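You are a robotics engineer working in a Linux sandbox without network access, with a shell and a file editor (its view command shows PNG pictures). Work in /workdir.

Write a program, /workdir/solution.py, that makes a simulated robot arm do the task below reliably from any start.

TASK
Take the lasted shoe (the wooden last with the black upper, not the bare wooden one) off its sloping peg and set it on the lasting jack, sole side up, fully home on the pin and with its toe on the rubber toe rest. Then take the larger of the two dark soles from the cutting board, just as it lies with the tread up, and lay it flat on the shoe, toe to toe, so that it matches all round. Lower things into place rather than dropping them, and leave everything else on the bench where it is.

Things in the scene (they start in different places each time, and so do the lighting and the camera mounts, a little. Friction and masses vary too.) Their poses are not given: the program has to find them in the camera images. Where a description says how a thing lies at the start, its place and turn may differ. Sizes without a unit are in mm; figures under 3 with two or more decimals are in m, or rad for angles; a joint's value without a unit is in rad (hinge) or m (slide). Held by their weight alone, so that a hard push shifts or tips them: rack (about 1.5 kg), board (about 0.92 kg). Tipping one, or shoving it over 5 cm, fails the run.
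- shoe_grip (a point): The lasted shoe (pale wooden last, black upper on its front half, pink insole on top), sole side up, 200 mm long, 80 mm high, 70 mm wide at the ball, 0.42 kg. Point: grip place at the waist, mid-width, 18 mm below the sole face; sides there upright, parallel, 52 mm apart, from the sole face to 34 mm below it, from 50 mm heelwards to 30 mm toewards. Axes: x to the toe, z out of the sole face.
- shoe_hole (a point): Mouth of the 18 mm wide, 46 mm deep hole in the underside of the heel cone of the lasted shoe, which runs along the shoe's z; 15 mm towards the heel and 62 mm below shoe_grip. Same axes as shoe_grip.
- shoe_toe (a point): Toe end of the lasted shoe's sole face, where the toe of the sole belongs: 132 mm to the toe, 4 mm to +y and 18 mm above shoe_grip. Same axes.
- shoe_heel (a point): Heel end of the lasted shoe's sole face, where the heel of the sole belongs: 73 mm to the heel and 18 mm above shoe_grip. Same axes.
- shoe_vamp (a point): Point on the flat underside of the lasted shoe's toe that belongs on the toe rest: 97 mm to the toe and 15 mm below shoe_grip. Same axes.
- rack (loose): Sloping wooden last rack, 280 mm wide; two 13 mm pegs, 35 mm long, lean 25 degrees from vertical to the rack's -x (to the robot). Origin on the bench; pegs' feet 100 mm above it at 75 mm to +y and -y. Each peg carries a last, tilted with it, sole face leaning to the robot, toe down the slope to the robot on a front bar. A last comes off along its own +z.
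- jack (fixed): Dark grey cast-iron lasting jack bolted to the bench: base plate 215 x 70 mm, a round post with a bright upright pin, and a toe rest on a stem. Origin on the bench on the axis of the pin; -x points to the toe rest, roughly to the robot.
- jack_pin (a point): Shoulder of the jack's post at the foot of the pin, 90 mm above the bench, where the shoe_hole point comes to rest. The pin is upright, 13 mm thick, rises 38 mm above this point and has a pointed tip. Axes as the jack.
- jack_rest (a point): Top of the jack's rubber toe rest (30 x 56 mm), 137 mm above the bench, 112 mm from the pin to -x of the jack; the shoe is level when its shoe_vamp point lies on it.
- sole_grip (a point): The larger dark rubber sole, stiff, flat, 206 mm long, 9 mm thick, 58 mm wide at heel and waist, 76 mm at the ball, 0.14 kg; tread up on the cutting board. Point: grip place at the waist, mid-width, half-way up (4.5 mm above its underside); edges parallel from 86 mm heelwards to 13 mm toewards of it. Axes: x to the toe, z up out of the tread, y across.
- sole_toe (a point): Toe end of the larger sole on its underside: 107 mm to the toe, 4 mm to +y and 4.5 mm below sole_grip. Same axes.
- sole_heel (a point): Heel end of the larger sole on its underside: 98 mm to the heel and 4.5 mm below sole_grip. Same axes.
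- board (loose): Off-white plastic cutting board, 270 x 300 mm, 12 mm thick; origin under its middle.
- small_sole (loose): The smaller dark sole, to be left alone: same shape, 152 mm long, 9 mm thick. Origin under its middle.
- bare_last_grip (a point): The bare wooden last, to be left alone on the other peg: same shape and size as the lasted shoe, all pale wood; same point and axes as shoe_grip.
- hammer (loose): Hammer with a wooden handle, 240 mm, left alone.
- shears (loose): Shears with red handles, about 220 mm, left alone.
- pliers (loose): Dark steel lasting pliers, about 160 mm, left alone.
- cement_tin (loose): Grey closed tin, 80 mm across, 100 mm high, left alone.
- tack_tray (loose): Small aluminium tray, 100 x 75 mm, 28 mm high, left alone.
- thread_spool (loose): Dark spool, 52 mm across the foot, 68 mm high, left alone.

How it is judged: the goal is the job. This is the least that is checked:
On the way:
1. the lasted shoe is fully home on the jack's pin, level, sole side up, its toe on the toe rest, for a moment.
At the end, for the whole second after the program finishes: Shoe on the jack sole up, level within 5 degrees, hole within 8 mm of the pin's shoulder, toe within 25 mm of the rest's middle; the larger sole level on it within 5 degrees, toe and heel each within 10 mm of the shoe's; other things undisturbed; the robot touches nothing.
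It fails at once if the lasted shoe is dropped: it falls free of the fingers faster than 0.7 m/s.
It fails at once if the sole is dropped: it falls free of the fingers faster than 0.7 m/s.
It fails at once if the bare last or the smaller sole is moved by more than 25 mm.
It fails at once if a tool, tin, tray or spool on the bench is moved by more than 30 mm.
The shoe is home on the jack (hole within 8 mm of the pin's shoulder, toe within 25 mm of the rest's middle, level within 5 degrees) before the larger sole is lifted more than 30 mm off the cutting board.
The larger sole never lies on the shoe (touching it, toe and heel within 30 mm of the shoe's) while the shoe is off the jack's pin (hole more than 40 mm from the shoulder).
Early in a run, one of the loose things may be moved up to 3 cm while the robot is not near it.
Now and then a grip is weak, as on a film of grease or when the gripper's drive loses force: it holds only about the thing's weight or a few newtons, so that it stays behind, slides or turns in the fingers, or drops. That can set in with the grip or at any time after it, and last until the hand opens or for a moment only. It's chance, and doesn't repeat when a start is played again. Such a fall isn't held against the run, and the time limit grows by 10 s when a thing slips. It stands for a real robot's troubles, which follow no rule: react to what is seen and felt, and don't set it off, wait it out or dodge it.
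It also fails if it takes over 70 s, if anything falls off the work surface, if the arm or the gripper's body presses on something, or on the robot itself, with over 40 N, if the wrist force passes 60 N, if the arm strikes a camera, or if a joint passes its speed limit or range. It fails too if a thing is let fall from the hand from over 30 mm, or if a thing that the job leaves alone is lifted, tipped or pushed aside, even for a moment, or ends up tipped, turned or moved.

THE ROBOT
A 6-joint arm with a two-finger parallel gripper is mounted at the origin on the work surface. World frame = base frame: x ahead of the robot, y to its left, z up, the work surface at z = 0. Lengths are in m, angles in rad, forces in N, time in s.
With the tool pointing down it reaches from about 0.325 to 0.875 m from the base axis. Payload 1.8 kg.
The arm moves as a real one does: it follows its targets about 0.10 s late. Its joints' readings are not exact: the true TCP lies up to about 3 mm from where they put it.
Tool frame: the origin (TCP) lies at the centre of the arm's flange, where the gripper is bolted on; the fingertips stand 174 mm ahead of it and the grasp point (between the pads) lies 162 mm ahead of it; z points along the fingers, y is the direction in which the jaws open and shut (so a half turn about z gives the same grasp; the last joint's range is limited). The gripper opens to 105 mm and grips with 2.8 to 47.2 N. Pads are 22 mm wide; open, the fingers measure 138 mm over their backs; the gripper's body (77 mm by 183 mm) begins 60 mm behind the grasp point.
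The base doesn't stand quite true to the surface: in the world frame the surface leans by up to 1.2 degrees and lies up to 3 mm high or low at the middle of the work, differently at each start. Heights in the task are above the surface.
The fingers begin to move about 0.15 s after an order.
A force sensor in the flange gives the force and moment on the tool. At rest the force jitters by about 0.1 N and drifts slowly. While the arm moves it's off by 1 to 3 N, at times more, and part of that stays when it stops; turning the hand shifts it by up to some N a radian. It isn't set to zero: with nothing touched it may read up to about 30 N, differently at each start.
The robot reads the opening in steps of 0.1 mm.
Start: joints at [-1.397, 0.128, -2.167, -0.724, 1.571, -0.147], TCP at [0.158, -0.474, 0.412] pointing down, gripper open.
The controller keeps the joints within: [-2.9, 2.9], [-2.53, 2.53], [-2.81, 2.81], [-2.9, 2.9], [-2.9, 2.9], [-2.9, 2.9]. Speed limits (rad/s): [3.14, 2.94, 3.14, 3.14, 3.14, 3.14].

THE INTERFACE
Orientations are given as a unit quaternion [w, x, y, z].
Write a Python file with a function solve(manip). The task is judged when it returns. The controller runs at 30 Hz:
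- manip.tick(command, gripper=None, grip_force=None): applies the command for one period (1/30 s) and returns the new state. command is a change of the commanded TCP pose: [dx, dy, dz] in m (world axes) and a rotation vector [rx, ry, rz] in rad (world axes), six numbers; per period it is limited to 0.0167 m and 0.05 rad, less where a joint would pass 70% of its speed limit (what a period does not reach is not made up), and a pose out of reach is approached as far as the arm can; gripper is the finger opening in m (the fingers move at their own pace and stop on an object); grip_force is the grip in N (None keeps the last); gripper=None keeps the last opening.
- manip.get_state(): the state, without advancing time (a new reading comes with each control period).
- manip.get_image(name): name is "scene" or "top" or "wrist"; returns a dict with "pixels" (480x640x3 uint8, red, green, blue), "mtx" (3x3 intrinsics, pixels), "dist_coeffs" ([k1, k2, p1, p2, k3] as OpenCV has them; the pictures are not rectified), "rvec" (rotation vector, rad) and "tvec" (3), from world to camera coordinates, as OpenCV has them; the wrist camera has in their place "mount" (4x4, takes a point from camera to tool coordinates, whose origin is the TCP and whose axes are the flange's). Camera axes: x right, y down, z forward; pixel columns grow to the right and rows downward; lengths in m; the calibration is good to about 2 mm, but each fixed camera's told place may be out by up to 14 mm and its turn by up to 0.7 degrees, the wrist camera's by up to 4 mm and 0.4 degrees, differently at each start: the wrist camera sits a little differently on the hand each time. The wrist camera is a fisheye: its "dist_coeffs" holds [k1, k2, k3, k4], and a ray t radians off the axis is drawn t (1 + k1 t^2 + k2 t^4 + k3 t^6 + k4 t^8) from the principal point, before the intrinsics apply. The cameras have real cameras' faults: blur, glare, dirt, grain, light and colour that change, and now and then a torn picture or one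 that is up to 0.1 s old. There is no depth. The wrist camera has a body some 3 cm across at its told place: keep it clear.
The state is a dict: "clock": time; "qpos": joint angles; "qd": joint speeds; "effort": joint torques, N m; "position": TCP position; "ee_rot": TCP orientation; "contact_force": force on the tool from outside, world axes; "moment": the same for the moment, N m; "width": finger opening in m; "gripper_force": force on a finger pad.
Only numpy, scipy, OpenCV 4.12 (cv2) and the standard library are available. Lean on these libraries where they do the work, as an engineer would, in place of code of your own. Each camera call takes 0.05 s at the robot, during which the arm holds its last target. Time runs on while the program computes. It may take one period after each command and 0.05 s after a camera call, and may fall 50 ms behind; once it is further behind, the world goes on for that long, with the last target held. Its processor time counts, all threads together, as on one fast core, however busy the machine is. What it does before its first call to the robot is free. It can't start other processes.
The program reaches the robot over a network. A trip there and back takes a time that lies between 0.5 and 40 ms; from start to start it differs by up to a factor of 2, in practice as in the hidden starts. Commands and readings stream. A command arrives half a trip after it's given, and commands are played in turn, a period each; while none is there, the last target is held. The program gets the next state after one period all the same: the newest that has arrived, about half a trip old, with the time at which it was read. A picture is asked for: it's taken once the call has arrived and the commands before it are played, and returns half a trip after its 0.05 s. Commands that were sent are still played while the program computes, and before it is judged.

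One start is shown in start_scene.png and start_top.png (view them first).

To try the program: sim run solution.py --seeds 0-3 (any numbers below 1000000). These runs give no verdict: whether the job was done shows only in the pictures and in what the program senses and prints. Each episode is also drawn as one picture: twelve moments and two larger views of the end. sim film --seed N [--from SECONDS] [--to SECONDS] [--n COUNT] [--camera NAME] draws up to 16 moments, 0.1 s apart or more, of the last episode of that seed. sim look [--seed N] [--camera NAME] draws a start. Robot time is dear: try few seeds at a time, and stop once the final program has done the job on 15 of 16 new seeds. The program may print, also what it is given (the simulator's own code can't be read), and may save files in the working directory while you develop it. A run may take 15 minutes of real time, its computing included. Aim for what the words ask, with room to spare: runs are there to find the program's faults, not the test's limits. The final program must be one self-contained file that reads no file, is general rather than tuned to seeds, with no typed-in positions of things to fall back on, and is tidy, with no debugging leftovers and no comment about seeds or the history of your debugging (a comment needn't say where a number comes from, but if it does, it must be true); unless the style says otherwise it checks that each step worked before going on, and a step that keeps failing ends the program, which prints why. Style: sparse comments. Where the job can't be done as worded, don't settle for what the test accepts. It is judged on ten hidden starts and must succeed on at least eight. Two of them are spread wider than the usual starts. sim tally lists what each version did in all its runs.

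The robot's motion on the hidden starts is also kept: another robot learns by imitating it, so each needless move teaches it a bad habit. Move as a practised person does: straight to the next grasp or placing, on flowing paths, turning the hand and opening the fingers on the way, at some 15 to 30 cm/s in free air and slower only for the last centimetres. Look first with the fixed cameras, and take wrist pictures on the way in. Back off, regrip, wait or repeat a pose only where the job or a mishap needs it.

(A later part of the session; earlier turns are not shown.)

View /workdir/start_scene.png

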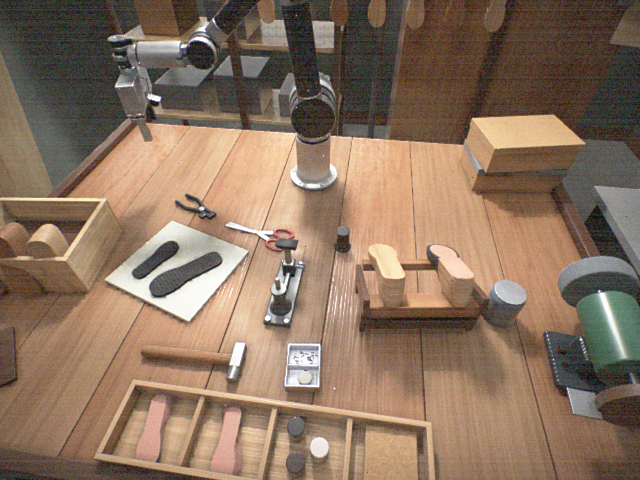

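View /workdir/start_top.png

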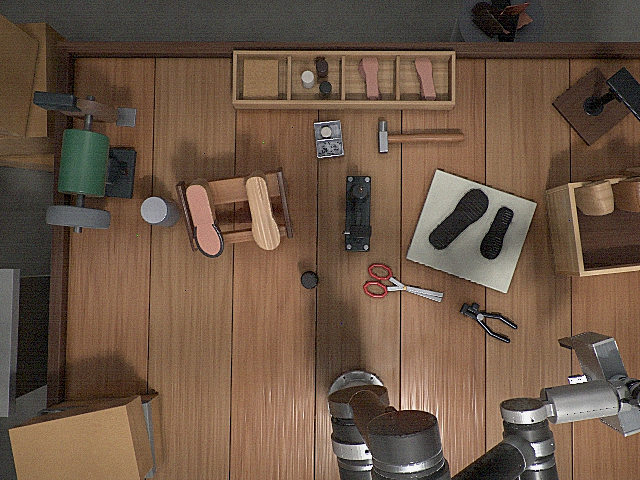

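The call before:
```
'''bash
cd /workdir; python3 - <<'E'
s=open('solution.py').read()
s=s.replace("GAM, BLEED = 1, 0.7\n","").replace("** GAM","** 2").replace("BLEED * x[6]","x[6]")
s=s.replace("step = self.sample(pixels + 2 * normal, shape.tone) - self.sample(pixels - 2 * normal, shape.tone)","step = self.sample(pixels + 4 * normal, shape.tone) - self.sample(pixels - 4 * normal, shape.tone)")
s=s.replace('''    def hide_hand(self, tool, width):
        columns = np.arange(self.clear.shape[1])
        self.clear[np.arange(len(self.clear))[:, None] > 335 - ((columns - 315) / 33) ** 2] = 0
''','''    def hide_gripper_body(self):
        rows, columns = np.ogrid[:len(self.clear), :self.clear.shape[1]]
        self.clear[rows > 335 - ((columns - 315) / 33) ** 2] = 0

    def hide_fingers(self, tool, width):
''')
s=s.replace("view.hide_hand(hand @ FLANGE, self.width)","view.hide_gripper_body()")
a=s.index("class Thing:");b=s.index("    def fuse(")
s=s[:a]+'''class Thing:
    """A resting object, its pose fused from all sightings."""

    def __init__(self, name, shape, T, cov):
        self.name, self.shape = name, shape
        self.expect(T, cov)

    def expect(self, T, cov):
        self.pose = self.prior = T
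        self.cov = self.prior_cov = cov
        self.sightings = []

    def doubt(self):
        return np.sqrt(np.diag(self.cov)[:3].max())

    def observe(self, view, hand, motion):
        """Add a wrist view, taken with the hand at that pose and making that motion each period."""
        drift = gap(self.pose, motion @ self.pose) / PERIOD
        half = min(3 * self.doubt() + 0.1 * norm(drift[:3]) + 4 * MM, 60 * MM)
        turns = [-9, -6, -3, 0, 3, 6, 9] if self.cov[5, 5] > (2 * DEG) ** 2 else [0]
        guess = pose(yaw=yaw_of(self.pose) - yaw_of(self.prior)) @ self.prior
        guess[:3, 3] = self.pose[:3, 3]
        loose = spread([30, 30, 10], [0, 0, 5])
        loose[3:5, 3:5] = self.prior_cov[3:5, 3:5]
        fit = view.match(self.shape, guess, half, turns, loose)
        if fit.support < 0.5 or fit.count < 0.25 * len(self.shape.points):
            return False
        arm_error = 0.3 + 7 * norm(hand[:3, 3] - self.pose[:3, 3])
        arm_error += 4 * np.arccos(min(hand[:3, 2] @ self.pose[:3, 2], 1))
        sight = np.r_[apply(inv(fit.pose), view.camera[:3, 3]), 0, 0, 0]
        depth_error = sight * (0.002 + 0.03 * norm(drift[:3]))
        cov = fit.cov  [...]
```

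```text
seed 1: ran (26.87 s, 0.38 s of it while the program computed)
  peaks (forces smoothed over 0.04 s; joint_speed as a share of its limit): {'wrist_N': 10.92, 'joint_speed': 0.58}
  printed:
      2.85 #2 shoe NO s1.00 n32 [502.9 271.9 148.5 176.5  25.    0.8] -> [490.8 288.  150.  177.7  25.    0. ] d18.0 19ms
      2.85 #2 jack ok s0.51 n60 [639.1 -32.9 120.9  -0.9   0.7   0.2] -> [638.1 -31.2 120.7  -0.9   0.4   0.1] d5.3 23ms
      3.54 #3 shoe ok s0.89 n65 [501.4 271.7 148.  177.5  25.2  -0.1] -> [500.9 271.9 148.9 177.5  25.1  -0.1] d3.9 11ms
      3.54 #3 jack ok s0.70 n78 [636.8 -30.  117.9  -0.3   0.8   0. ] -> [637.6 -29.8 119.8  -0.5   0.5   0.1] d4.3 9ms
      4.10 #4 shoe ok s0.88 n124 [499.2 270.3 150.  177.4  24.8  -0.1] -> [499.7 270.9 149.6 177.4  25.   -0.1] d2.5 8ms
      4.10 #4 jack ok s0.70 n88 [635.3 -30.  117.1  -0.4   1.1  -0.3] -> [637.  -29.9 119.1  -0.5   0.7  -0. ] d3.7 15ms
      4.50 #5 shoe ok s0.94 n106 [499.3 271.2 147.6 177.1  24.7  -0.1] -> [499.3 271.1 148.9 177.3  25.   -0.2] d1.9 11ms
      4.50 #5 jack ok s0.62 n77 [635.6 -30.4 114.1  -0.7   1.1  -0. ] -> [636.7 -30.2 117.9  -0.5   0.8  -0. ] d3.2 12ms
      5.40 lower left 0.0 Fmax [1.  0.8 0.5] took 0.5 at [485.1 271.4 141.6] from [479.8 272.  153.1]
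      5.86 #6 held s0.78 n47 [ 15.2   0.    1.2 179.9  -0.7   0. ] 7ms err [ 0.4 -0.5  0.8]
      5.86 #6 jack NO s0.25 n32 [635.8 -23.5 119.9  -1.7   0.    0.1] -> [636.7 -30.2 117.9  -0.5   0.8  -0. ] d3.2 8ms
      6.26 #7 held s0.82 n49 [ 15.1   0.    0.8 180.   -1.    0. ] 7ms err [ 4.9 -2.3 -2.5]
      6.26 #7 jack NO s0.18 n23 [637.3 -14.4 112.4  -1.9   0.5  -0. ] -> [636.7 -30.2 117.9  -0.5   0.8  -0. ] d3.2 8ms
      7.78 #8 held s0.65 n39 [ 14.6   0.    0.3 179.7  -0.5   0. ] 12ms err [-9.6 15.1  7.7]
      7.78 #8 jack ok s0.80 n83 [637.7 -30.3 114.5  -1.1   0.5  -0.1] -> [637.4 -30.4 116.9  -0.7   0.8  -0. ] d2.8 15ms
      8.38 #9 held s0.85 n51 [ 14.5   0.    0.2 179.6  -0.6   0. ] 8ms err [-3.7  4.9  4.8]
      8.38 #9 jack NO s0.00 n0 [638.3 -35.5 116.9  -0.7   0.    0. ] -> [637.4 -30.4 116.9  -0.7   0.8  -0. ] d2.8 3ms
      8.57 #10 held s0.88 n53 [ 14.4   0.    0.1 179.5  -0.6   0. ] 7ms err [-0.9  1.   0.7]
      8.57 #10 jack NO s0.00 n0 [623.3 -38.  116.9  -0.7   0.    0. ] -> [637.4 -30.4 116.9  -0.7   0.8  -0. ] d2.8 3ms
      8.73 #11 held s0.90 n54 [ 14.5   0.   -0.1 179.6  -0.6   0. ] 12ms err [0.  0.2 1.5]
      8.73 #11 jack NO s0.00 n0 [620.8 -40.5 116.9  -0.7   0.    0. ] -> [637.4 -30.4 116.9  -0.7   0.8  -0. ] d2.8 4ms
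      8.90 #12 held s0.85 n51 [ 14.5   0.   -0.1 179.5  -0.6   0. ] 11ms err [ 0.3 -0.1  1.6]
      8.90 #12 jack NO s0.00 n0 [620.8 -40.5 116.9  -0.7   0.    0. ] -> [637.4 -30.4 116.9  -0.7   0.8  -0. ] d2.8 0ms
      9.06 #13 held s0.83 n50 [ 14.5   0.   -0.1 179.5  -0.6   0. ] 4ms err [ 0.4 -0.3  1.6]
      9.06 #13 jack NO s0.00 n0 [640.8 -43.  116.9  -0.7   0.    0. ] -> [637.4 -30.4 116.9  -0.7   0.8  -0. ] d2.8 3ms
      9.22 #14 held s0.87 n52 [ 14.6   0.   -0.1 179.5  -0.4   0. ] 6ms err [ 0.3 -0.3  1. ]
      9.22 #14 jack NO s0.00 n0 [620.8 -40.5 116.9  -0.7   0.    0. ] -> [637.4 -30.4 116.9  -0.7   0.8  -0. ] d2.8 4ms
    9.3 s: the wrist camera does not show the goal well enough
      10.54 #15 held s0.83 n50 [ 14.7   0.   -0.1 179.8  -0.4   0. ] 8ms err [ 0.4 -0.4  0.9]
      10.54 #15 jack ok s0.97 n33 [640.8 -30.7 117.5  -0.8   0.9  -0. ] -> [639.9 -30.5 117.2  -0.8   0.8  -0.1] d2.6 11ms
      10.80 #16 held s0.87 n52 [ 14.8   0.   -0.2 179.9  -0.5   0. ] 11ms err [ 0.4 -8.3  0.9]
      10.80 #16 jack NO s0.88 n30 [641.  -30.9 117.8  -0.2   0.9  -0.1] -> [639.9 -30.5 117.2  -0.8   0.8  -0.1] d2.6 12ms
      11.00 #17 held s0.77 n47 [  14.7    0.    -1.1 -179.8    0.2    0. ] 7ms err [ 1.4 -7.  -0.5]
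      11.00 #17 jack NO s1.00 n28 [640.3 -28.6 114.9  -1.    0.8   0. ] -> [639.9 -30.5 117.2  -0.8   0.8  -0.1] d2.6 7ms
      11.66 #18 held s0.82 n50 [ 14.3   0.   -1.7 179.7   0.9   0. ] 7ms err [ 1.  -1.3 10.5]
      11.66 #18 jack NO s0.00 n0 [659.7 -53.  117.2  -0.8   0.8  -0. ] -> [639.9 -30.5 117.2  -0.8   0.8  -0.1] d2.6 4ms
      11.85 #19 held s0.87 n55 [ 14.3   0.   -1.9 179.6   1.1   0. ] 6ms err [-0.9 -0.2 -0.5]
      11.85 #19 jack NO s0.00 n0 [652.2 -48.  117.2  -0.8   0.8  -0. ] -> [639.9 -30.5 117.2  -0.8   0.8  -0.1] d2.6 3ms
      12.01 #20 held s0.87 n55 [ 14.4   0.   -1.9 179.6   1.2   0. ] 7ms err [-1.6 -0.1 -1.6]
      12.01 #20 jack NO s0.00 n0 [639.7 -23.  117.2  -0.8   0.8  -0. ] -> [639.9 -30.5 117.2  -0.8   0.8  -0.1] d2.6 0ms
      12.17 #21 held s0.86 n54 [ 14.4   0.   -1.9 179.6   1.1   0. ] 12ms err [-0.5 -0.5 -0.4]
      12.17 #21 jack NO s0.00 n0 [644.7 -25.5 117.2  -0.8   0.8  -0. ] -> [639.9 -30.5 117.2  -0.8   0.8  -0.1] d2.6 0ms
      12.33 #22 held s0.84 n53 [ 14.4   0.   -1.9 179.6   1.1   0. ] 8ms err [ 0.  -0.6  0.3]
      12.33 #22 jack NO s0.00 n0 [634.7 -20.5 117.2  -0.8   0.8  -0. ] -> [639.9 -30.5 117.2  -0.8   0.8  -0.1] d2.6 3ms
      12.49 #23 held s0.87 n55 [ 14.4   0.   -2.  179.7   1.    0. ] 3ms err [ 0.2 -0.7  0.5]
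      12.49 #23 jack NO s0.00 n0 [627.2 -43.  117.2  -0.8   0.8  -0. ] -> [639.9 -30.5 117.2  -0.8   0.8  -0.1] d2.6 3ms
    12.6 s: the wrist camera does not show the goal well enough
      13.78 #24 held s0.94 n60 [  14.8    0.    -1.8 -180.     1.2    0. ] 7ms err [ 0.3 -0.5  0.8]
      13.78 #24 jack ok s0.97 n33 [641.  -31.  118.   -0.6   0.9  -0.1] -> [640.6 -30.8 117.5  -0.7   0.9  -0.1] d2.6 7ms
      14.01 #25 held s0.91 n58 [  14.8    0.    -1.6 -179.9    0.9    0. ] 11ms err [ 0.3 -7.5  0.8]
      14.01 #25 jack ok s0.97 n33 [641.1 -31.2 118.4  -0.7   1.   -0.1] -> [640.8 -30.9 117.8  -0.7   0.9  -0.1] d2.1 8ms
      14.23 #26 held s0.81 n52 [  14.7    0.    -1.4 -179.9    1.2    0. ] 20ms err [ 1.4 -8.1 -0.5]
      14.23 #26 jack NO s1.00 n30 [640.6 -30.2 116.2  -1.    0.9  -0.1] -> [640.8 -30.9 117.8  -0.7   0.9  -0.1] d2.1 27ms
      14.90 #27 held s0.83 n52 [ 14.3   0.   -1.8 179.7   1.    0. ] 3ms err [ 1.1 -1.1 10.1]
      14.90 #27 jack NO s0.00 n0 [623.2 -50.9 117.8  -0.7   0.8  -0.1] -> [640.8 -30.9 117.8  -0.7   0.9  -0.1] d2.1 4ms
      17.07 lower left 0.0 Fmax [1.2 0.9 1.9] took 1.9 at [612.2 -30.3 149.5] from [612.8 -30.5 200.3]
      17.12 #28 held s0.89 n56 [ 14.6   0.   -1.7 179.6   1.4   0. ] 23ms err [1.  0.4 2.2]
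      17.48 #29 shoe ok s0.84 n49 [627.2 -30.  146.5 179.2  -0.3   0.1] -> [627.2 -30.1 146.7 179.2  -0.3   0.1] d1.3 8ms
    Shoe: hole 1.7 mm beside and -3.2 mm above the pin's foot, tilt 0.6 deg, turn -0.1 deg
      17.91 #30 shoe ok s0.83 n62 [627.5 -30.2 146.6 179.3  -0.2   0.1] -> [627.3 -30.1 146.7 179.2  -0.2   0.1] d1.1 11ms
      18.70 #31 sole ok s0.97 n93 [ 551.5 -306.8   15.7  174.7   -0.9    0.1] -> [ 551.5 -306.3   16.1  174.7   -0.9    0.1] d4.3 19ms
      19.13 #32 sole ok s0.71 n76 [ 551.9 -311.    14.3  174.3   -0.9    0.1] -> [ 552.  -307.6   16.7  174.6   -0.9    0.1] d3.6 7ms
      19.56 #33 sole ok s0.83 n84 [ 558.  -309.1   22.6  175.    -1.     0.1] -> [ 555.5 -308.4   19.6  174.7   -0.9    0.1] d2.3 7ms
      19.79 #34 sole ok s1.00 n95 [ 553.2 -308.2   14.6  175.    -1.     0.1] -> [ 553.5 -308.4   15.4  174.8   -0.9    0.1] d1.5 15ms
      20.76 lower left 0.0 Fmax [0.9 1.  0.8] took 0.6 at [ 553.7 -309.6   28. ] from [ 552.9 -308.3   36.5]
      21.18 #35 held s0.79 n64 [  -0.4    0.   -11.3 -179.9   -0.5    0. ] 7ms err [ 1.2 -2.1  2. ]
      21.51 #36 held s0.81 n66 [  -0.4    0.   -11.4 -179.8   -0.4    0. ] 11ms err [ -2.4  -0.2 -10.2]
      21.51 #36 shoe NO s0.00 n0 [607.3 -50.1 146.7 179.2  -0.2   0.1] -> [627.3 -30.1 146.7 179.2  -0.2   0.1] d1.1 4ms
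      22.77 #37 held s0.53 n45 [  -0.2    0.   -11.5 -179.8   -0.1    0. ] 68ms err [ -4.5 -14.1  -0.3]
      22.77 #37 shoe ok s0.77 n86 [630.4 -25.6 144.  179.5  -0.9   0. ] -> [627.5 -30.1 146.6 179.2  -0.4   0.1] d1.1 11ms
      23.40 #38 held s0.75 n61 [  -0.3    0.   -11.6 -179.9   -0.1    0. ] 7ms err [ 0.6 -4.1  8.2]
      23.40 #38 shoe NO s0.90 n28 [640.3 -10.6 146.4 179.4  -0.3   0.1] -> [627.5 -30.1 146.6 179.2  -0.4   0.1] d1.1 8ms
      24.47 lower left 4.9 Fmax [3.9 0.9 7.5] took 0.8 at [603.8 -29.8 183. ] from [603.1 -29.7 194.8]
      25.57 #39 sole ok s0.92 n97 [603.6 -29.8 171.  179.3  -0.9   0.1] -> [603.5 -29.8 171.2 179.3  -0.8   0.1] d1.5 15ms
    Sole: toe 1.6 mm and heel 1.1 mm from the shoe's, tilt 0.4 deg
    Done: the shoe is home on the jack and the sole lies on it.
    log 685382 inway True q6 [-30.4  28.7]
seed 6: ran (37.68 s, 0.55 s of it while the program computed)
  peaks (forces smoothed over 0.04 s; joint_speed as a share of its limit): {'wrist_N': 9.35, 'joint_speed': 0.49}
  printed:
      3.10 #2 shoe ok s0.94 n73 [ 482.8  416.2  150.5 -165.2   24.9   -2.7] -> [ 481.8  412.4  152.7 -164.7   24.7   -1.5] d6.8 11ms
      3.10 #2 jack ok s0.71 n84 [599.7 -74.7 120.6  12.4   0.9   0.3] -> [599.  -75.2 120.2  12.4   0.5   0.1] d5.1 11ms
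      3.83 #3 shoe ok s0.88 n66 [ 478.5  406.9  155.7 -164.1   25.     0.3] -> [ 479.4  408.7  154.1 -164.1   24.8   -1. ] d4.2 20ms
      3.83 #3 jack ok s0.71 n89 [596.4 -74.9 117.3  12.5   0.9  -0. ] -> [598.  -75.1 119.3  12.5   0.7   0.1] d4.3 27ms
      4.34 #4 shoe ok s0.69 n97 [ 478.3  410.1  156.3 -162.6   24.6    0.6] -> [ 478.3  410.1  155.5 -162.9   24.4   -0.3] d2.7 7ms
      4.34 #4 jack ok s0.64 n42 [601.3 -68.6 119.8  13.4  -0.1  -0.2] -> [598.9 -73.9 119.2  12.5   0.6   0. ] d3.9 11ms
      4.73 #5 shoe ok s0.98 n108 [ 477.7  409.1  154.7 -164.2   24.9   -0.5] -> [ 478.   409.   155.1 -163.7   24.7   -0.6] d2.1 19ms
      4.73 #5 jack NO s0.40 n23 [598.7 -67.1 120.5  13.2   0.   -0.2] -> [598.9 -73.9 119.2  12.5   0.6   0. ] d3.9 15ms
      5.63 lower left 0.0 Fmax [0.8 0.6 0.7] took 0.5 at [464.8 404.6 147.7] from [459.3 403.4 159.3]
      6.08 #6 held s0.83 n50 [ 15.1   0.    0.1 179.8  -0.    0. ] 11ms err [ 0.8 -0.7  0.8]
      6.08 #6 jack NO s0.63 n24 [589.8 -66.8 121.   11.7  -0.   -0. ] -> [598.9 -73.9 119.2  12.5   0.6   0. ] d3.9 20ms
      6.47 #7 held s0.85 n51 [ 15.1   0.   -1.  179.7   0.2   0. ] 11ms err [ 4.7 -0.9 -3. ]
      6.47 #7 jack NO s0.67 n26 [590.4 -72.4 121.   12.    0.   -0.1] -> [598.9 -73.9 119.2  12.5   0.6   0. ] d3.9 16ms
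      8.46 #8 held s0.33 n30 [ 14.4   0.   -1.9 179.5  -0.9   0. ] 47ms err [-7.3 17.9  6.9]
      8.46 #8 jack ok s0.82 n83 [599.1 -77.  117.6  12.3   0.4   0.3] -> [599.1 -75.5 118.6  12.5   0.5   0.1] d3.1 7ms
      9.05 #9 held s0.73 n44 [ 14.3   0.   -1.2 179.5  -0.2   0. ] 7ms err [-2.4  5.1  4. ]
      9.05 #9 jack NO s0.00 n0 [615.4 -90.5 118.6  12.5   0.    0. ] -> [599.1 -75.5 118.6  12.5   0.5   0.1] d3.1 4ms
      9.23 #10 held s0.68 n41 [ 14.6   0.   -1.  179.5   0.3   0. ] 10ms err [-0.5  1.4  0.8]
      9.23 #10 jack NO s0.00 n0 [587.9 -93.  118.6  12.5   0.    0. ] -> [599.1 -75.5 118.6  12.5   0.5   0.1] d3.1 3ms
      9.39 #11 held s0.46 n46 [ 14.5   0.   -1.  179.6   0.4   0. ] 63ms err [2.1 0.1 3.2]
      9.39 #11 jack NO s0.00 n0 [610.4 -90.5 118.6  12.5   0.    0. ] -> [599.1 -75.5 118.6  12.5   0.5   0.1] d3.1 3ms
      9.54 #12 held s0.46 n45 [ 14.6   0.   -0.7 179.6   0.6   0. ] 39ms err [ 1.2 -0.4  2.4]
      9.54 #12 jack NO s0.00 n0 [612.9 -93.  118.6  12.5   0.    0. ] -> [599.1 -75.5 118.6  12.5   0.5   0.1] d3.1 4ms
      9.70 #13 held s0.37 n42 [ 14.7   0.   -0.9 179.5   0.8   0. ] 67ms err [ 0.8 -0.8  2.2]
      9.70 #13 jack NO s0.00 n0 [610.4 -90.5 118.6  12.5   0.    0. ] -> [599.1 -75.5 118.6  12.5   0.5   0.1] d3.1 4ms
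      9.85 #14 held s0.68 n41 [ 14.7   0.   -0.9 179.5   0.8   0. ] 8ms err [ 0.4 -1.   1.1]
      9.85 #14 jack NO s0.00 n0 [612.9 -90.5 118.6  12.5   0.    0. ] -> [599.1 -75.5 118.6  12.5   0.5   0.1] d3.1 4ms
    9.9 s: the wrist camera does not show the goal well enough
      11.18 #15 held s0.30 n31 [ 14.8   0.   -1.1 179.5   0.4   0. ] 76ms err [ 0.2 -0.5  0.6]
      11.18 #15 jack ok s0.97 n36 [602.5 -76.9 119.9  12.3   0.7   0.1] -> [601.5 -76.5 119.3  12.3   0.6   0.1] d2.4 15ms
      11.44 #16 held s0.36 n27 [ 14.7   0.   -1.3 179.6  -0.4   0. ] 71ms err [ 1.7 -7.7  0.6]
      11.44 #16 jack ok s0.92 n34 [602.5 -77.  120.6  12.5   0.7   0.1] -> [601.9 -76.7 119.7  12.4   0.6   0.1] d2.0 15ms
      11.72 #17 held s0.39 n42 [  14.7    0.    -1.3 -179.7   -1.2    0. ] 39ms err [ 0.3 -6.5 -0.9]
      11.72 #17 jack NO s0.74 n25 [601.5 -75.7 120.5  11.3   0.6   0.1] -> [601.9 -76.7 119.7  12.4   0.6   0.1] d2.0 12ms
      12.33 #18 held s0.38 n41 [ 14.5   0.   -1.1 179.9  -0.6   0. ] 50ms err [ 1.4 -2.   9.9]
      12.33 #18 jack NO s0.00 n0 [594.3 -91.8 119.7  12.4   0.5   0.1] -> [601.9 -76.7 119.7  12.4   0.6   0.1] d2.0 0ms
      14.50 lower left 2.2 Fmax [ 4.5  1.3 10.8] took 1.8 at [574.2 -83.2 151.4] from [573.9 -83.  200.9]
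      14.86 #19 shoe NO s0.35 n19 [ 587.4  -77.6  151.3 -169.4   -0.5    0. ] -> [ 588.4  -80.   150.4 -167.6   -0.3    0. ] d3.0 7ms
      14.91 #20 shoe NO s0.39 n21 [ 587.3  -77.3  151.4 -168.1   -0.8    0. ] -> [ 588.4  -80.   150.4 -167.6   -0.3    0. ] d3.0 11ms
      14.97 #21 shoe NO s0.00 n0 [ 598.4  -92.5  150.4 -167.6   -0.3    0. ] -> [ 588.4  -80.   150.4 -167.6   -0.3    0. ] d3.0 3ms
    15.0 s: the shoe is not seen on the jack
      15.05 #22 shoe NO s0.41 n28 [ 619.3 -110.3  147.1 -178.2    2.1   -0.5] -> [ 587.6  -79.9  151.8 -167.6   -0.6   -0.1] d10.0 8ms
      15.11 #23 shoe NO s0.46 n32 [ 619.3 -109.5  148.7 -177.7    3.2   -0.5] -> [ 587.6  -79.9  151.8 -167.6   -0.6   -0.1] d10.0 27ms
      15.16 #24 shoe NO s0.42 n29 [ 619.8 -109.   150.  -176.9    5.4   -0.8] -> [ 587.6  -79.9  151.8 -167.6   -0.6   -0.1] d10.0 15ms
      16.32 #25 shoe ok s0.94 n133 [ 589.3  -79.7  153.1 -167.8    0.5   -0.5] -> [ 589.3  -79.7  153.  -167.8    0.5   -0.4] d1.9 19ms
      16.40 #26 shoe ok s0.96 n135 [ 589.2  -79.8  152.9 -167.8    0.6   -0.5] -> [ 589.3  -79.8  153.  -167.8    0.5   -0.4] d1.3 11ms
      16.40 #26 jack NO s0.20 n23 [601.6 -78.5 118.1  13.7   0.5   0.1] -> [601.9 -76.7 119.7  12.4   0.6   0.1] d2.0 16ms
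      16.52 #27 shoe ok s0.94 n133 [ 589.2  -79.8  152.3 -167.7    0.2   -0.4] -> [ 589.2  -79.8  152.8 -167.8    0.4   -0.4] d1.1 11ms
      16.52 #27 jack NO s0.18 n21 [600.8 -79.2 116.7  13.2   0.6   0.1] -> [601.9 -76.7 119.7  12.4   0.6   0.1] d2.0 8ms
      16.91 #28 shoe ok s0.98 n109 [ 589.   -79.8  152.7 -167.8    0.3   -0.6] -> [ 589.2  -79.8  152.7 -167.8    0.4   -0.5] d1.0 12ms
      16.91 #28 jack NO s0.19 n21 [624.  -91.5 116.9  13.6   0.4   0.1] -> [601.9 -76.7 119.7  12.4   0.6   0.1] d2.0 12ms
      17.84 lower left 0.0 Fmax [0.7 0.5 1. ] took 0.5 at [573.8 -83.3 152. ] from [573.5 -83.3 164.6]
      18.30 #29 held s0.68 n41 [ 15.6   0.    0.9 179.8   0.5   0. ] 7ms err [0.5 0.1 0.7]
      18.30 #29 jack NO s0.00 n0 [611.8 -86.8 119.7  12.4   0.5   0.1] -> [601.9 -76.7 119.7  12.4   0.6   0.1] d2.0 4ms
      18.38 #30 held s0.66 n40 [ 15.7   0.    0.3 179.5   0.6   0. ] 7ms err [ 0.5  0.1 -0.1]
      18.38 #30 jack NO s0.00 n0 [614.3 -89.3 119.7  12.4   0.5   0.1] -> [601.9 -76.7 119.7  12.4   0.6   0.1] d2.0 4ms
      18.74 #31 held s0.67 n40 [ 15.9   0.    0.4 179.9   1.5   0. ] 12ms err [-3.8  1.3 -8.8]
      18.74 #31 jack NO s0.00 n0 [614.3 -91.8 119.7  12.4   0.5   0.1] -> [601.9 -76.7 119.7  12.4   0.6   0.1] d2.0 4ms
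      19.46 #32 held s0.34 n41 [  16.     0.     1.2 -179.8    1.5    0. ] 136ms err [ 1.7 -5.  12.5]
      19.46 #32 jack NO s0.00 n0 [589.3 -81.8 119.7  12.4   0.5   0.1] -> [601.9 -76.7 119.7  12.4   0.6   0.1] d2.0 7ms
      21.65 lower left 2.7 Fmax [2.6 0.9 9.5] took 1.8 at [573.1 -83.4 150.5] from [572.4 -83.2 199.2]
      22.01 #33 shoe NO s0.38 n20 [ 587.2  -77.6  152.3 -167.8   -0.2    0. ] -> [ 588.8  -80.   151.2 -167.6   -0.3    0. ] d3.0 7ms
      22.06 #34 shoe NO s0.48 n27 [ 588.2  -78.   149.4 -170.4    0.     0.1] -> [ 588.8  -80.   151.2 -167.6   -0.3    0. ] d3.0 7ms
      22.11 #35 shoe NO s0.00 n0 [ 591.3  -90.   151.2 -167.6   -0.3    0. ] -> [ 588.8  -80.   151.2 -167.6   -0.3    0. ] d3.0 7ms
    22.1 s: the shoe is not seen on the jack
      22.20 #36 shoe NO s0.31 n21 [ 620.5 -110.8  152.  -176.8   -1.1    0.1] -> [ 587.6  -79.9  151.8 -167.6   -0.6   -0.1] d10.0 11ms
      22.25 #37 shoe NO s0.37 n25 [ 621.2 -111.6  152.4 -176.2   -4.     0. ] -> [ 587.6  -79.9  151.8 -167.6   -0.6   -0.1] d10.0 16ms
      22.31 #38 shoe NO s0.28 n19 [ 620.6 -111.   151.8 -177.1   -1.6   -0.2] -> [ 587.6  -79.9  151.8 -167.6   -0.6   -0.1] d10.0 20ms
      23.46 #39 shoe ok s0.91 n129 [ 589.4  -79.9  153.2 -167.9    0.7   -0.3] -> [ 589.4  -79.9  153.1 -167.9    0.6   -0.2] d1.9 16ms
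      23.55 #40 shoe ok s0.91 n128 [ 589.5  -79.8  153.6 -167.8    0.9   -0.4] -> [ 589.5  -79.9  153.3 -167.9    0.8   -0.3] d1.4 15ms
      23.55 #40 jack NO s0.12 n15 [597.4 -90.8 123.2  12.5   0.5   0.1] -> [601.9 -76.7 119.7  12.4   0.6   0.1] d2.0 11ms
      23.67 #41 shoe ok s0.95 n134 [ 589.3  -79.9  151.4 -167.8   -0.3   -0.2] -> [ 589.4  -79.9  152.7 -167.8    0.4   -0.3] d1.1 7ms
      23.67 #41 jack NO s0.14 n17 [599.3 -91.7 123.2  11.8   0.5   0.1] -> [601.9 -76.7 119.7  12.4   0.6   0.1] d2.0 7ms
      24.06 #42 shoe ok s0.94 n103 [ 589.3  -79.7  154.2 -167.8    0.4   -0.6] -> [ 589.3  -79.8  152.8 -167.8    0.4   -0.3] d1.1 16ms
      24.06 #42 jack NO s0.12 n12 [ 623.8 -111.9  116.4   14.     0.5    0. ] -> [601.9 -76.7 119.7  12.4   0.6   0.1] d2.0 7ms
      24.99 lower left 0.0 Fmax [0.9 0.6 0.5] took 0.5 at [573.9 -83.5 152.1] from [573.6 -83.3 164.7]
      25.44 #43 held s0.70 n42 [ 15.5   0.    0.6 179.9  -0.4   0. ] 8ms err [ 0.4 -0.6  0.7]
      25.44 #43 jack NO s0.00 n0 [611.8 -86.8 119.7  12.4   0.5   0.1] -> [601.9 -76.7 119.7  12.4   0.6   0.1] d2.0 4ms
      25.53 #44 held s0.72 n43 [ 15.2   0.   -0.2 179.9  -0.2   0. ] 8ms err [ 0.3 -0.6 -0.1]
      25.53 #44 jack NO s0.00 n0 [611.8 -86.8 119.7  12.4   0.5   0.1] -> [601.9 -76.7 119.7  12.4   0.6   0.1] d2.0 3ms
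      25.88 #45 held s0.70 n43 [  15.4    0.     0.3 -179.9    0.6    0. ] 6ms err [-3.8  0.6 -9.4]
      25.88 #45 jack NO s0.00 n0 [606.8 -91.8 119.7  12.4   0.5   0.1] -> [601.9 -76.7 119.7  12.4   0.6   0.1] d2.0 3ms
      26.61 #46 held s0.67 n40 [  15.7    0.    -0.2 -179.7    0.6    0. ] 7ms err [ 2.4 -2.7 11.7]
      26.61 #46 jack NO s0.00 n0 [624.3 -99.3 119.7  12.4   0.5   0.1] -> [601.9 -76.7 119.7  12.4   0.6   0.1] d2.0 3ms
      28.77 lower left 1.8 Fmax [2.8 0.7 9.6] took 1.9 at [573.4 -83.3 150.5] from [572.8 -83.1 200.3]
      29.12 #47 shoe NO s0.33 n18 [ 588.   -77.6  150.1 -168.4   -0.9    0. ] -> [ 588.7  -80.   150.1 -167.6   -0.3    0. ] d3.0 8ms
      29.18 #48 shoe NO s0.33 n18 [ 587.8  -77.8  148.9 -169.5   -0.3    0. ] -> [ 588.7  -80.   150.1 -167.6   -0.3    0. ] d3.0 16ms
      29.23 #49 shoe NO s0.44 n24 [ 587.6  -77.5  150.  -167.6   -0.     0. ] -> [ 588.7  -80.   150.1 -167.6   -0.3    0. ] d3.0 8ms
    29.2 s: the shoe is not seen on the jack
      29.32 #50 shoe NO s0.27 n18 [ 618.6 -108.9  156.8 -176.8    1.2   -0.1] -> [ 587.6  -79.9  151.8 -167.6   -0.6   -0.1] d10.0 8ms
      29.38 #51 shoe NO s0.37 n26 [ 622.3 -110.   146.9 -177.3    3.9   -0.4] -> [ 587.6  -79.9  151.8 -167.6   -0.6   -0.1] d10.0 11ms
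      29.43 #52 shoe NO s0.34 n23 [ 619.8 -110.4  152.9 -175.9   -1.2    0.1] -> [ 587.6  -79.9  151.8 -167.6   -0.6   -0.1] d10.0 12ms
      30.58 #53 shoe ok s0.94 n133 [ 589.3  -79.8  152.5 -167.9    0.2   -0.5] -> [ 589.3  -79.8  152.4 -167.9    0.2   -0.3] d1.9 12ms
      30.68 #54 shoe ok s0.94 n133 [ 589.3  -79.8  153.  -167.9    0.6   -0.4] -> [ 589.3  -79.8  152.7 -167.9    0.3   -0.4] d1.4 7ms
      30.68 #54 jack NO s0.13 n16 [595.2 -86.7 120.7  14.5   0.5   0.2] -> [601.9 -76.7 119.7  12.4   0.6   0.1] d2.0 12ms
      30.82 #55 shoe ok s0.94 n133 [ 589.4  -79.8  153.3 -167.9    0.7   -0.4] -> [ 589.3  -79.8  152.9 -167.9    0.5   -0.4] d1.1 7ms
      30.82 #55 jack NO s0.11 n14 [585.1 -92.8 117.6  12.9   0.6   0.1] -> [601.9 -76.7 119.7  12.4   0.6   0.1] d2.0 8ms
      31.18 #56 shoe ok s0.97 n113 [ 589.4  -79.9  142.4 -168.     0.3   -0.4] -> [ 589.5  -79.9  152.8 -167.9    0.4   -0.4] d1.1 11ms
      31.18 #56 jack NO s0.22 n22 [ 626.2 -108.3  122.9   13.1    0.5    0. ] -> [601.9 -76.7 119.7  12.4   0.6   0.1] d2.0 7ms
      32.12 lower left 0.0 Fmax [0.9 0.7 0.9] took 0.5 at [574.1 -83.5 152. ] from [573.8 -83.3 164.7]
      32.57 #57 held s0.73 n44 [ 15.    0.    0.7 179.9  -0.1   0. ] 12ms err [ 0.4 -0.5  0.7]
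      32.57 #57 jack NO s0.00 n0 [611.8 -89.3 119.7  12.4   0.5   0.1] -> [601.9 -76.7 119.7  12.4   0.6   0.1] d2.0 4ms
      32.66 #58 held s0.72 n43 [ 15.1   0.   -0.1 180.   -0.2   0. ] 3ms err [ 0.3 -0.5 -0.1]
      32.66 #58 jack NO s0.00 n0 [611.8 -89.3 119.7  12.4   0.5   0.1] -> [601.9 -76.7 119.7  12.4   0.6   0.1] d2.0 4ms
      33.01 #59 held s0.67 n40 [  15.2    0.     0.  -179.9    0.9    0. ] 8ms err [-3.9  0.8 -9.6]
      33.01 #59 jack NO s0.00 n0 [611.8 -91.8 119.7  12.4   0.5   0.1] -> [601.9 -76.7 119.7  12.4   0.6   0.1] d2.0 3ms
      33.73 #60 held s0.36 n43 [  15.4    0.     0.2 -179.6    0.9    0. ] 44ms err [ 2.2 -3.3 11.6]
      33.73 #60 jack NO s0.00 n0 [621.8 -96.8 119.7  12.4   0.5   0.1] -> [601.9 -76.7 119.7  12.4   0.6   0.1] d2.0 3ms
      35.83 lower left 2.7 Fmax [4.  0.8 8.5] took 1.8 at [573.1 -83.  150.5] from [573. -83. 200.]
      36.18 #61 shoe NO s0.33 n18 [ 587.5  -77.9  149.9 -169.4   -0.4   -0. ] -> [ 588.2  -79.8  150.4 -167.6   -0.4   -0. ] d3.0 7ms
      36.24 #62 shoe NO s0.37 n20 [ 587.5  -77.7  149.2 -169.1   -0.5   -0. ] -> [ 588.2  -79.8  150.4 -167.6   -0.4   -0. ] d3.0 7ms
      36.29 #63 shoe NO s0.19 n11 [ 602.8  -92.3  152.9 -168.1    0.2    0. ] -> [ 588.2  -79.8  150.4 -167.6   -0.4   -0. ] d3.0 8ms
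    36.3 s: the shoe is not seen on the jack
    Stopped: 5 tries failed; at the last, the shoe is not seen on the jack
    log 227862 inway True q6 [-37.2  20.5]
seed 7: stopped at 18.44 s: the program stopped with an error, or used up its computing time (18.44 s, 0.28 s of it while the program computed)
  peaks (forces smoothed over 0.04 s; joint_speed as a share of its limit): {'wrist_N': 24.29, 'joint_speed': 0.48}
  printed:
    Traceback (most recent call last):
      File "/workdir/dev.py", line 998, in solve
        try: _solve(_M(m))
             ~~~~~~^^^^^^^
      File "/workdir/dev.py", line 953, in solve
        Job(manip).run()
        ~~~~~~~~~~~~~~^^
      File "/workdir/dev.py", line 609, in run
        self.persist(self.lay_sole, self.recover_sole)
        ~~~~~~~~~~~~^^^^^^^^^^^^^^^^^^^^^^^^^^^^^^^^^^
      File "/workdir/dev.py", line 617, in persist
        return step()
      File "/workdir/dev.py", line 840, in lay_sole
        self.place_sole()
        ~~~~~~~~~~~~~~~^^
      File "/workdir/dev.py", line 902, in place_sole
        arm.glide(route, leave=0.06, arrive=0.04, onward=True, looks=(-0.005,) if on_shoe else (0.02, -0.13, -0.02),
        ~~~~~~~~~^^^^^^^^^^^^^^^^^^^^^^^^^^^^^^^^^^^^^^^^^^^^^^^^^^^^^^^^^^^^^^^^^^^^^^^^^^^^^^^^^^^^^^^^^^^^^^^^^^^
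      File "/workdir/dev.py", line 530, in glide
        look()
        ~~~~^^
      File "/workdir/dev.py", line 903, in <lambda>
        look=lambda: self.look(*([] if on_shoe else [shoe])))
                     ~~~~~~~~~^^^^^^^^^^^^^^^^^^^^^^^^^^^^^^
      File "/workdir/dev.py", line 667, in look
        return all([thing.observe(view, hand, motion) for thing in things])
                    ~~~~~~~~~~~~~^^^^^^^^^^^^^^^^^^^^
      File "/workdir/dev.py", line 980, in _obs
        t=_t.process_time();r=_o0(s,*a,**k);f=_last[0]
                              ~~~^^^^^^^^^^
      File "/workdir/dev.py", line 350, in observe
        fit = view.match(self.shape, guess, half, turns, loose)
      File "/workdir/dev.py", line 315, in match
        start = self.search(shape, guess, half, np.array(turns) * DEG, 2.5 * MM)[0]
                ~~~~~~~~~~~^^^^^^^^^^^^^^^^^^^^^^^^^^^^^^^^^^^^^^^^^^^^^^^^^^^^^
      File "/workdir/dev.py", line 293, in search
        pixels = self.project(np.stack(np.broadcast_arrays(axes[0][:, None], axes[1], level), -1))
                              ~~~~~~~~^^^^^^^^^^^^^^^^^^^^^^^^^^^^^^^^^^^^^^^^^^^^^^^^^^^^^^^^^^^
    numpy._core._exceptions._ArrayMemoryError: Unable to allocate 11.6 GiB for an array with shape (15330, 33709, 3) and data type float64
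      2.72 #2 shoe ok s0.55 n50 [ 529.1  330.8  147.4 -166.5   24.8   -1.4] -> [ 523.   314.1  157.8 -166.4   24.9   -0.3] d8.0 11ms
      2.72 #2 jack ok s0.63 n71 [689.2 -12.  122.5  11.7  -0.    0.2] -> [689.7 -11.7 121.3  11.7  -0.    0.1] d5.4 12ms
      3.44 #3 shoe ok s0.75 n58 [ 499.   301.1  155.7 -167.    25.2   -0.3] -> [ 500.1  301.6  155.2 -166.8   25.1   -0.3] d3.7 27ms
      3.44 #3 jack ok s0.67 n77 [686.8  -8.3 121.1  12.2  -0.2   0. ] -> [688.6 -10.1 121.1  11.9  -0.1   0.1] d4.4 20ms
      3.98 #4 shoe ok s0.84 n119 [ 498.8  302.1  154.4 -167.    25.4   -0.1] -> [ 499.1  302.1  154.6 -166.9   25.2   -0.3] d2.5 35ms
      3.98 #4 jack ok s0.77 n97 [684.6  -5.1 123.8  11.9   0.    0.3] -> [687.7  -8.8 121.7  12.   -0.1   0.1] d3.8 35ms
      4.42 #5 shoe ok s0.94 n102 [ 497.7  301.6  155.6 -167.1   25.    -0.1] -> [ 498.4  301.7  154.9 -167.    25.2   -0.3] d1.9 24ms
      4.42 #5 jack ok s0.74 n93 [685.1  -8.4 122.1  11.5  -0.1   0.3] -> [687.1  -9.1 121.8  11.8  -0.1   0.2] d3.3 24ms
      5.33 lower left 0.0 Fmax [0.6 0.5 0.6] took 0.5 at [485.2 297.9 147.8] from [479.3 297.3 159. ]
      5.78 #6 held s0.90 n54 [ 15.4   0.    1.5 179.8   0.5   0. ] 4ms err [ 1.  -1.1  0.9]
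      5.78 #6 jack ok s0.71 n89 [685.2  -8.7 120.3  11.9  -0.5   0.1] -> [686.8  -9.  121.4  11.9  -0.1   0.1] d2.8 11ms
      6.17 #7 held s0.89 n57 [ 15.3   0.    1.6 179.8   0.7   0. ] 11ms err [ 4.  -0.3 -3.7]
      6.17 #7 jack ok s0.74 n96 [685.4  -9.1 119.9  11.7  -0.5   0.1] -> [686.6  -9.1 121.1  11.8  -0.2   0.1] d2.5 11ms
      7.61 #8 held s0.97 n60 [  15.2    0.     1.4 -179.8    0.3    0. ] 3ms err [-10.   15.1   4.8]
      7.61 #8 jack ok s0.76 n86 [688.8 -10.6 121.2  11.3  -0.3   0.3] -> [687.4  -9.5 121.   11.7  -0.2   0.2] d2.2 7ms
      8.20 #9 held s0.89 n55 [  15.1    0.     1.6 -179.8    0.4    0. ] 8ms err [-3.1  7.   4.9]
      8.20 #9 jack NO s0.89 n16 [708.2  -4.8 121.   11.7   0.    0. ] -> [687.4  -9.5 121.   11.7  -0.2   0.2] d2.2 8ms
      10.20 lower left 4.0 Fmax [0.8 0.9 6. ] took 1.7 at [658.8 -16.4 152.3] from [657.7 -15.9 199.5]
      10.56 #10 shoe ok s0.97 n56 [ 674.2  -12.7  152.  -168.4   -0.2    0. ] -> [ 674.2  -12.7  152.2 -168.4   -0.    -0. ] d1.0 7ms
    Shoe: hole 1.4 mm beside and -0.8 mm above the pin's foot, tilt 0.3 deg, turn -0.1 deg
      10.98 #11 shoe ok s0.97 n74 [ 674.3  -12.9  151.6 -168.3   -0.    -0.1] -> [ 674.2  -12.8  152.1 -168.4   -0.    -0. ] d0.9 15ms
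      12.22 #12 sole ok s0.83 n84 [ 492.5 -347.    11.7  -26.1   -0.1    0.2] -> [ 492.9 -346.6   13.6  -26.1   -0.1    0.3] d5.0 26ms
      12.61 #13 sole NO s0.00 n0 [ 495.4 -346.6   13.6  -26.1   -0.1    0.3] -> [ 492.9 -346.6   13.6  -26.1   -0.1    0.3] d5.0 11ms
      13.10 #14 sole ok s0.90 n95 [ 495.6 -346.4   12.8  -26.1   -0.1    0.3] -> [ 495.3 -346.4   13.3  -26.    -0.1    0.3] d2.5 20ms
      13.29 #15 sole ok s0.91 n91 [ 495.6 -346.4   12.5  -26.    -0.1    0.2] -> [ 495.5 -346.4   12.9  -26.    -0.1    0.3] d1.7 7ms
      14.26 lower left 0.0 Fmax [0.9 1.  1. ] took 0.6 at [ 497.2 -348.6   25.3] from [ 496.3 -346.9   33.9]
      14.69 #16 held s0.77 n66 [ -0.8   0.  -10.7   0.2   0.3  -0. ] 7ms err [ 0.4 -2.2  1.5]
    14.8 s: the grip on the sole is too weak
      15.22 lower left 0.0 Fmax [3.1 5.1 9.6] took 0.3 at [ 496.1 -345.2   27.6] from [ 495.7 -345.3   29.1]
      15.88 #17 sole NO s0.49 n37 [ 508.  -323.6   17.7  -20.2    0.     0.2] -> [ 495.5 -346.4   12.9  -26.    -0.1    0.3] d6.0 7ms
      15.94 #18 sole ok s0.51 n40 [ 510.9 -321.6   12.5  -18.7    0.1    0.2] -> [ 510.3 -322.5   14.5  -18.8   -0.1    0.3] d2.9 7ms
    16.2 s: the hand met something on the way
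      16.27 #19 sole ok s0.71 n55 [ 510.7 -316.6   13.9  -21.2    0.5    0.2] -> [ 510.6 -316.9   14.3  -21.2    0.3    0.2] d2.5 10ms
    16.3 s: the hand met something on the way
      16.43 #20 sole ok s0.76 n59 [ 511.6 -317.7   12.8  -21.     0.8    0.2] -> [ 511.5 -317.7   12.9  -21.     0.6    0.2] d2.5 11ms
      16.52 #21 sole ok s0.56 n44 [ 511.3 -318.3   12.7  -20.4    0.7    0.2] -> [ 511.4 -317.9   12.9  -20.9    0.6    0.2] d1.9 7ms
      16.75 #22 sole ok s0.68 n53 [ 512.  -318.3   13.6  -21.1    1.1    0.2] -> [ 511.6 -317.9   13.   -21.     0.7    0.2] d1.6 11ms
      17.68 lower left 0.0 Fmax [0.6 0.8 0.8] took 0.6 at [ 512.7 -317.    23.5] from [ 512.7 -318.4   34. ]
      18.11 #23 held s0.76 n65 [-2.   0.  -9.2 -2.  -0.3 -0. ] 15ms err [0.6 0.5 0.7]
      18.44 #24 held s0.78 n66 [-2.1  0.  -9.3 -2.1 -0.5 -0. ] 8ms err [ 1.3 -1.9 -5.9]
    log 946365 inway False q6 [-19.4  12.7]
seed 1 drawn, picture: /workdir/pics/film_18_1.png
seed 6 drawn, picture: /workdir/pics/film_18_6.png
seed 7 drawn, picture: /workdir/pics/film_18_7.png
3 run
```

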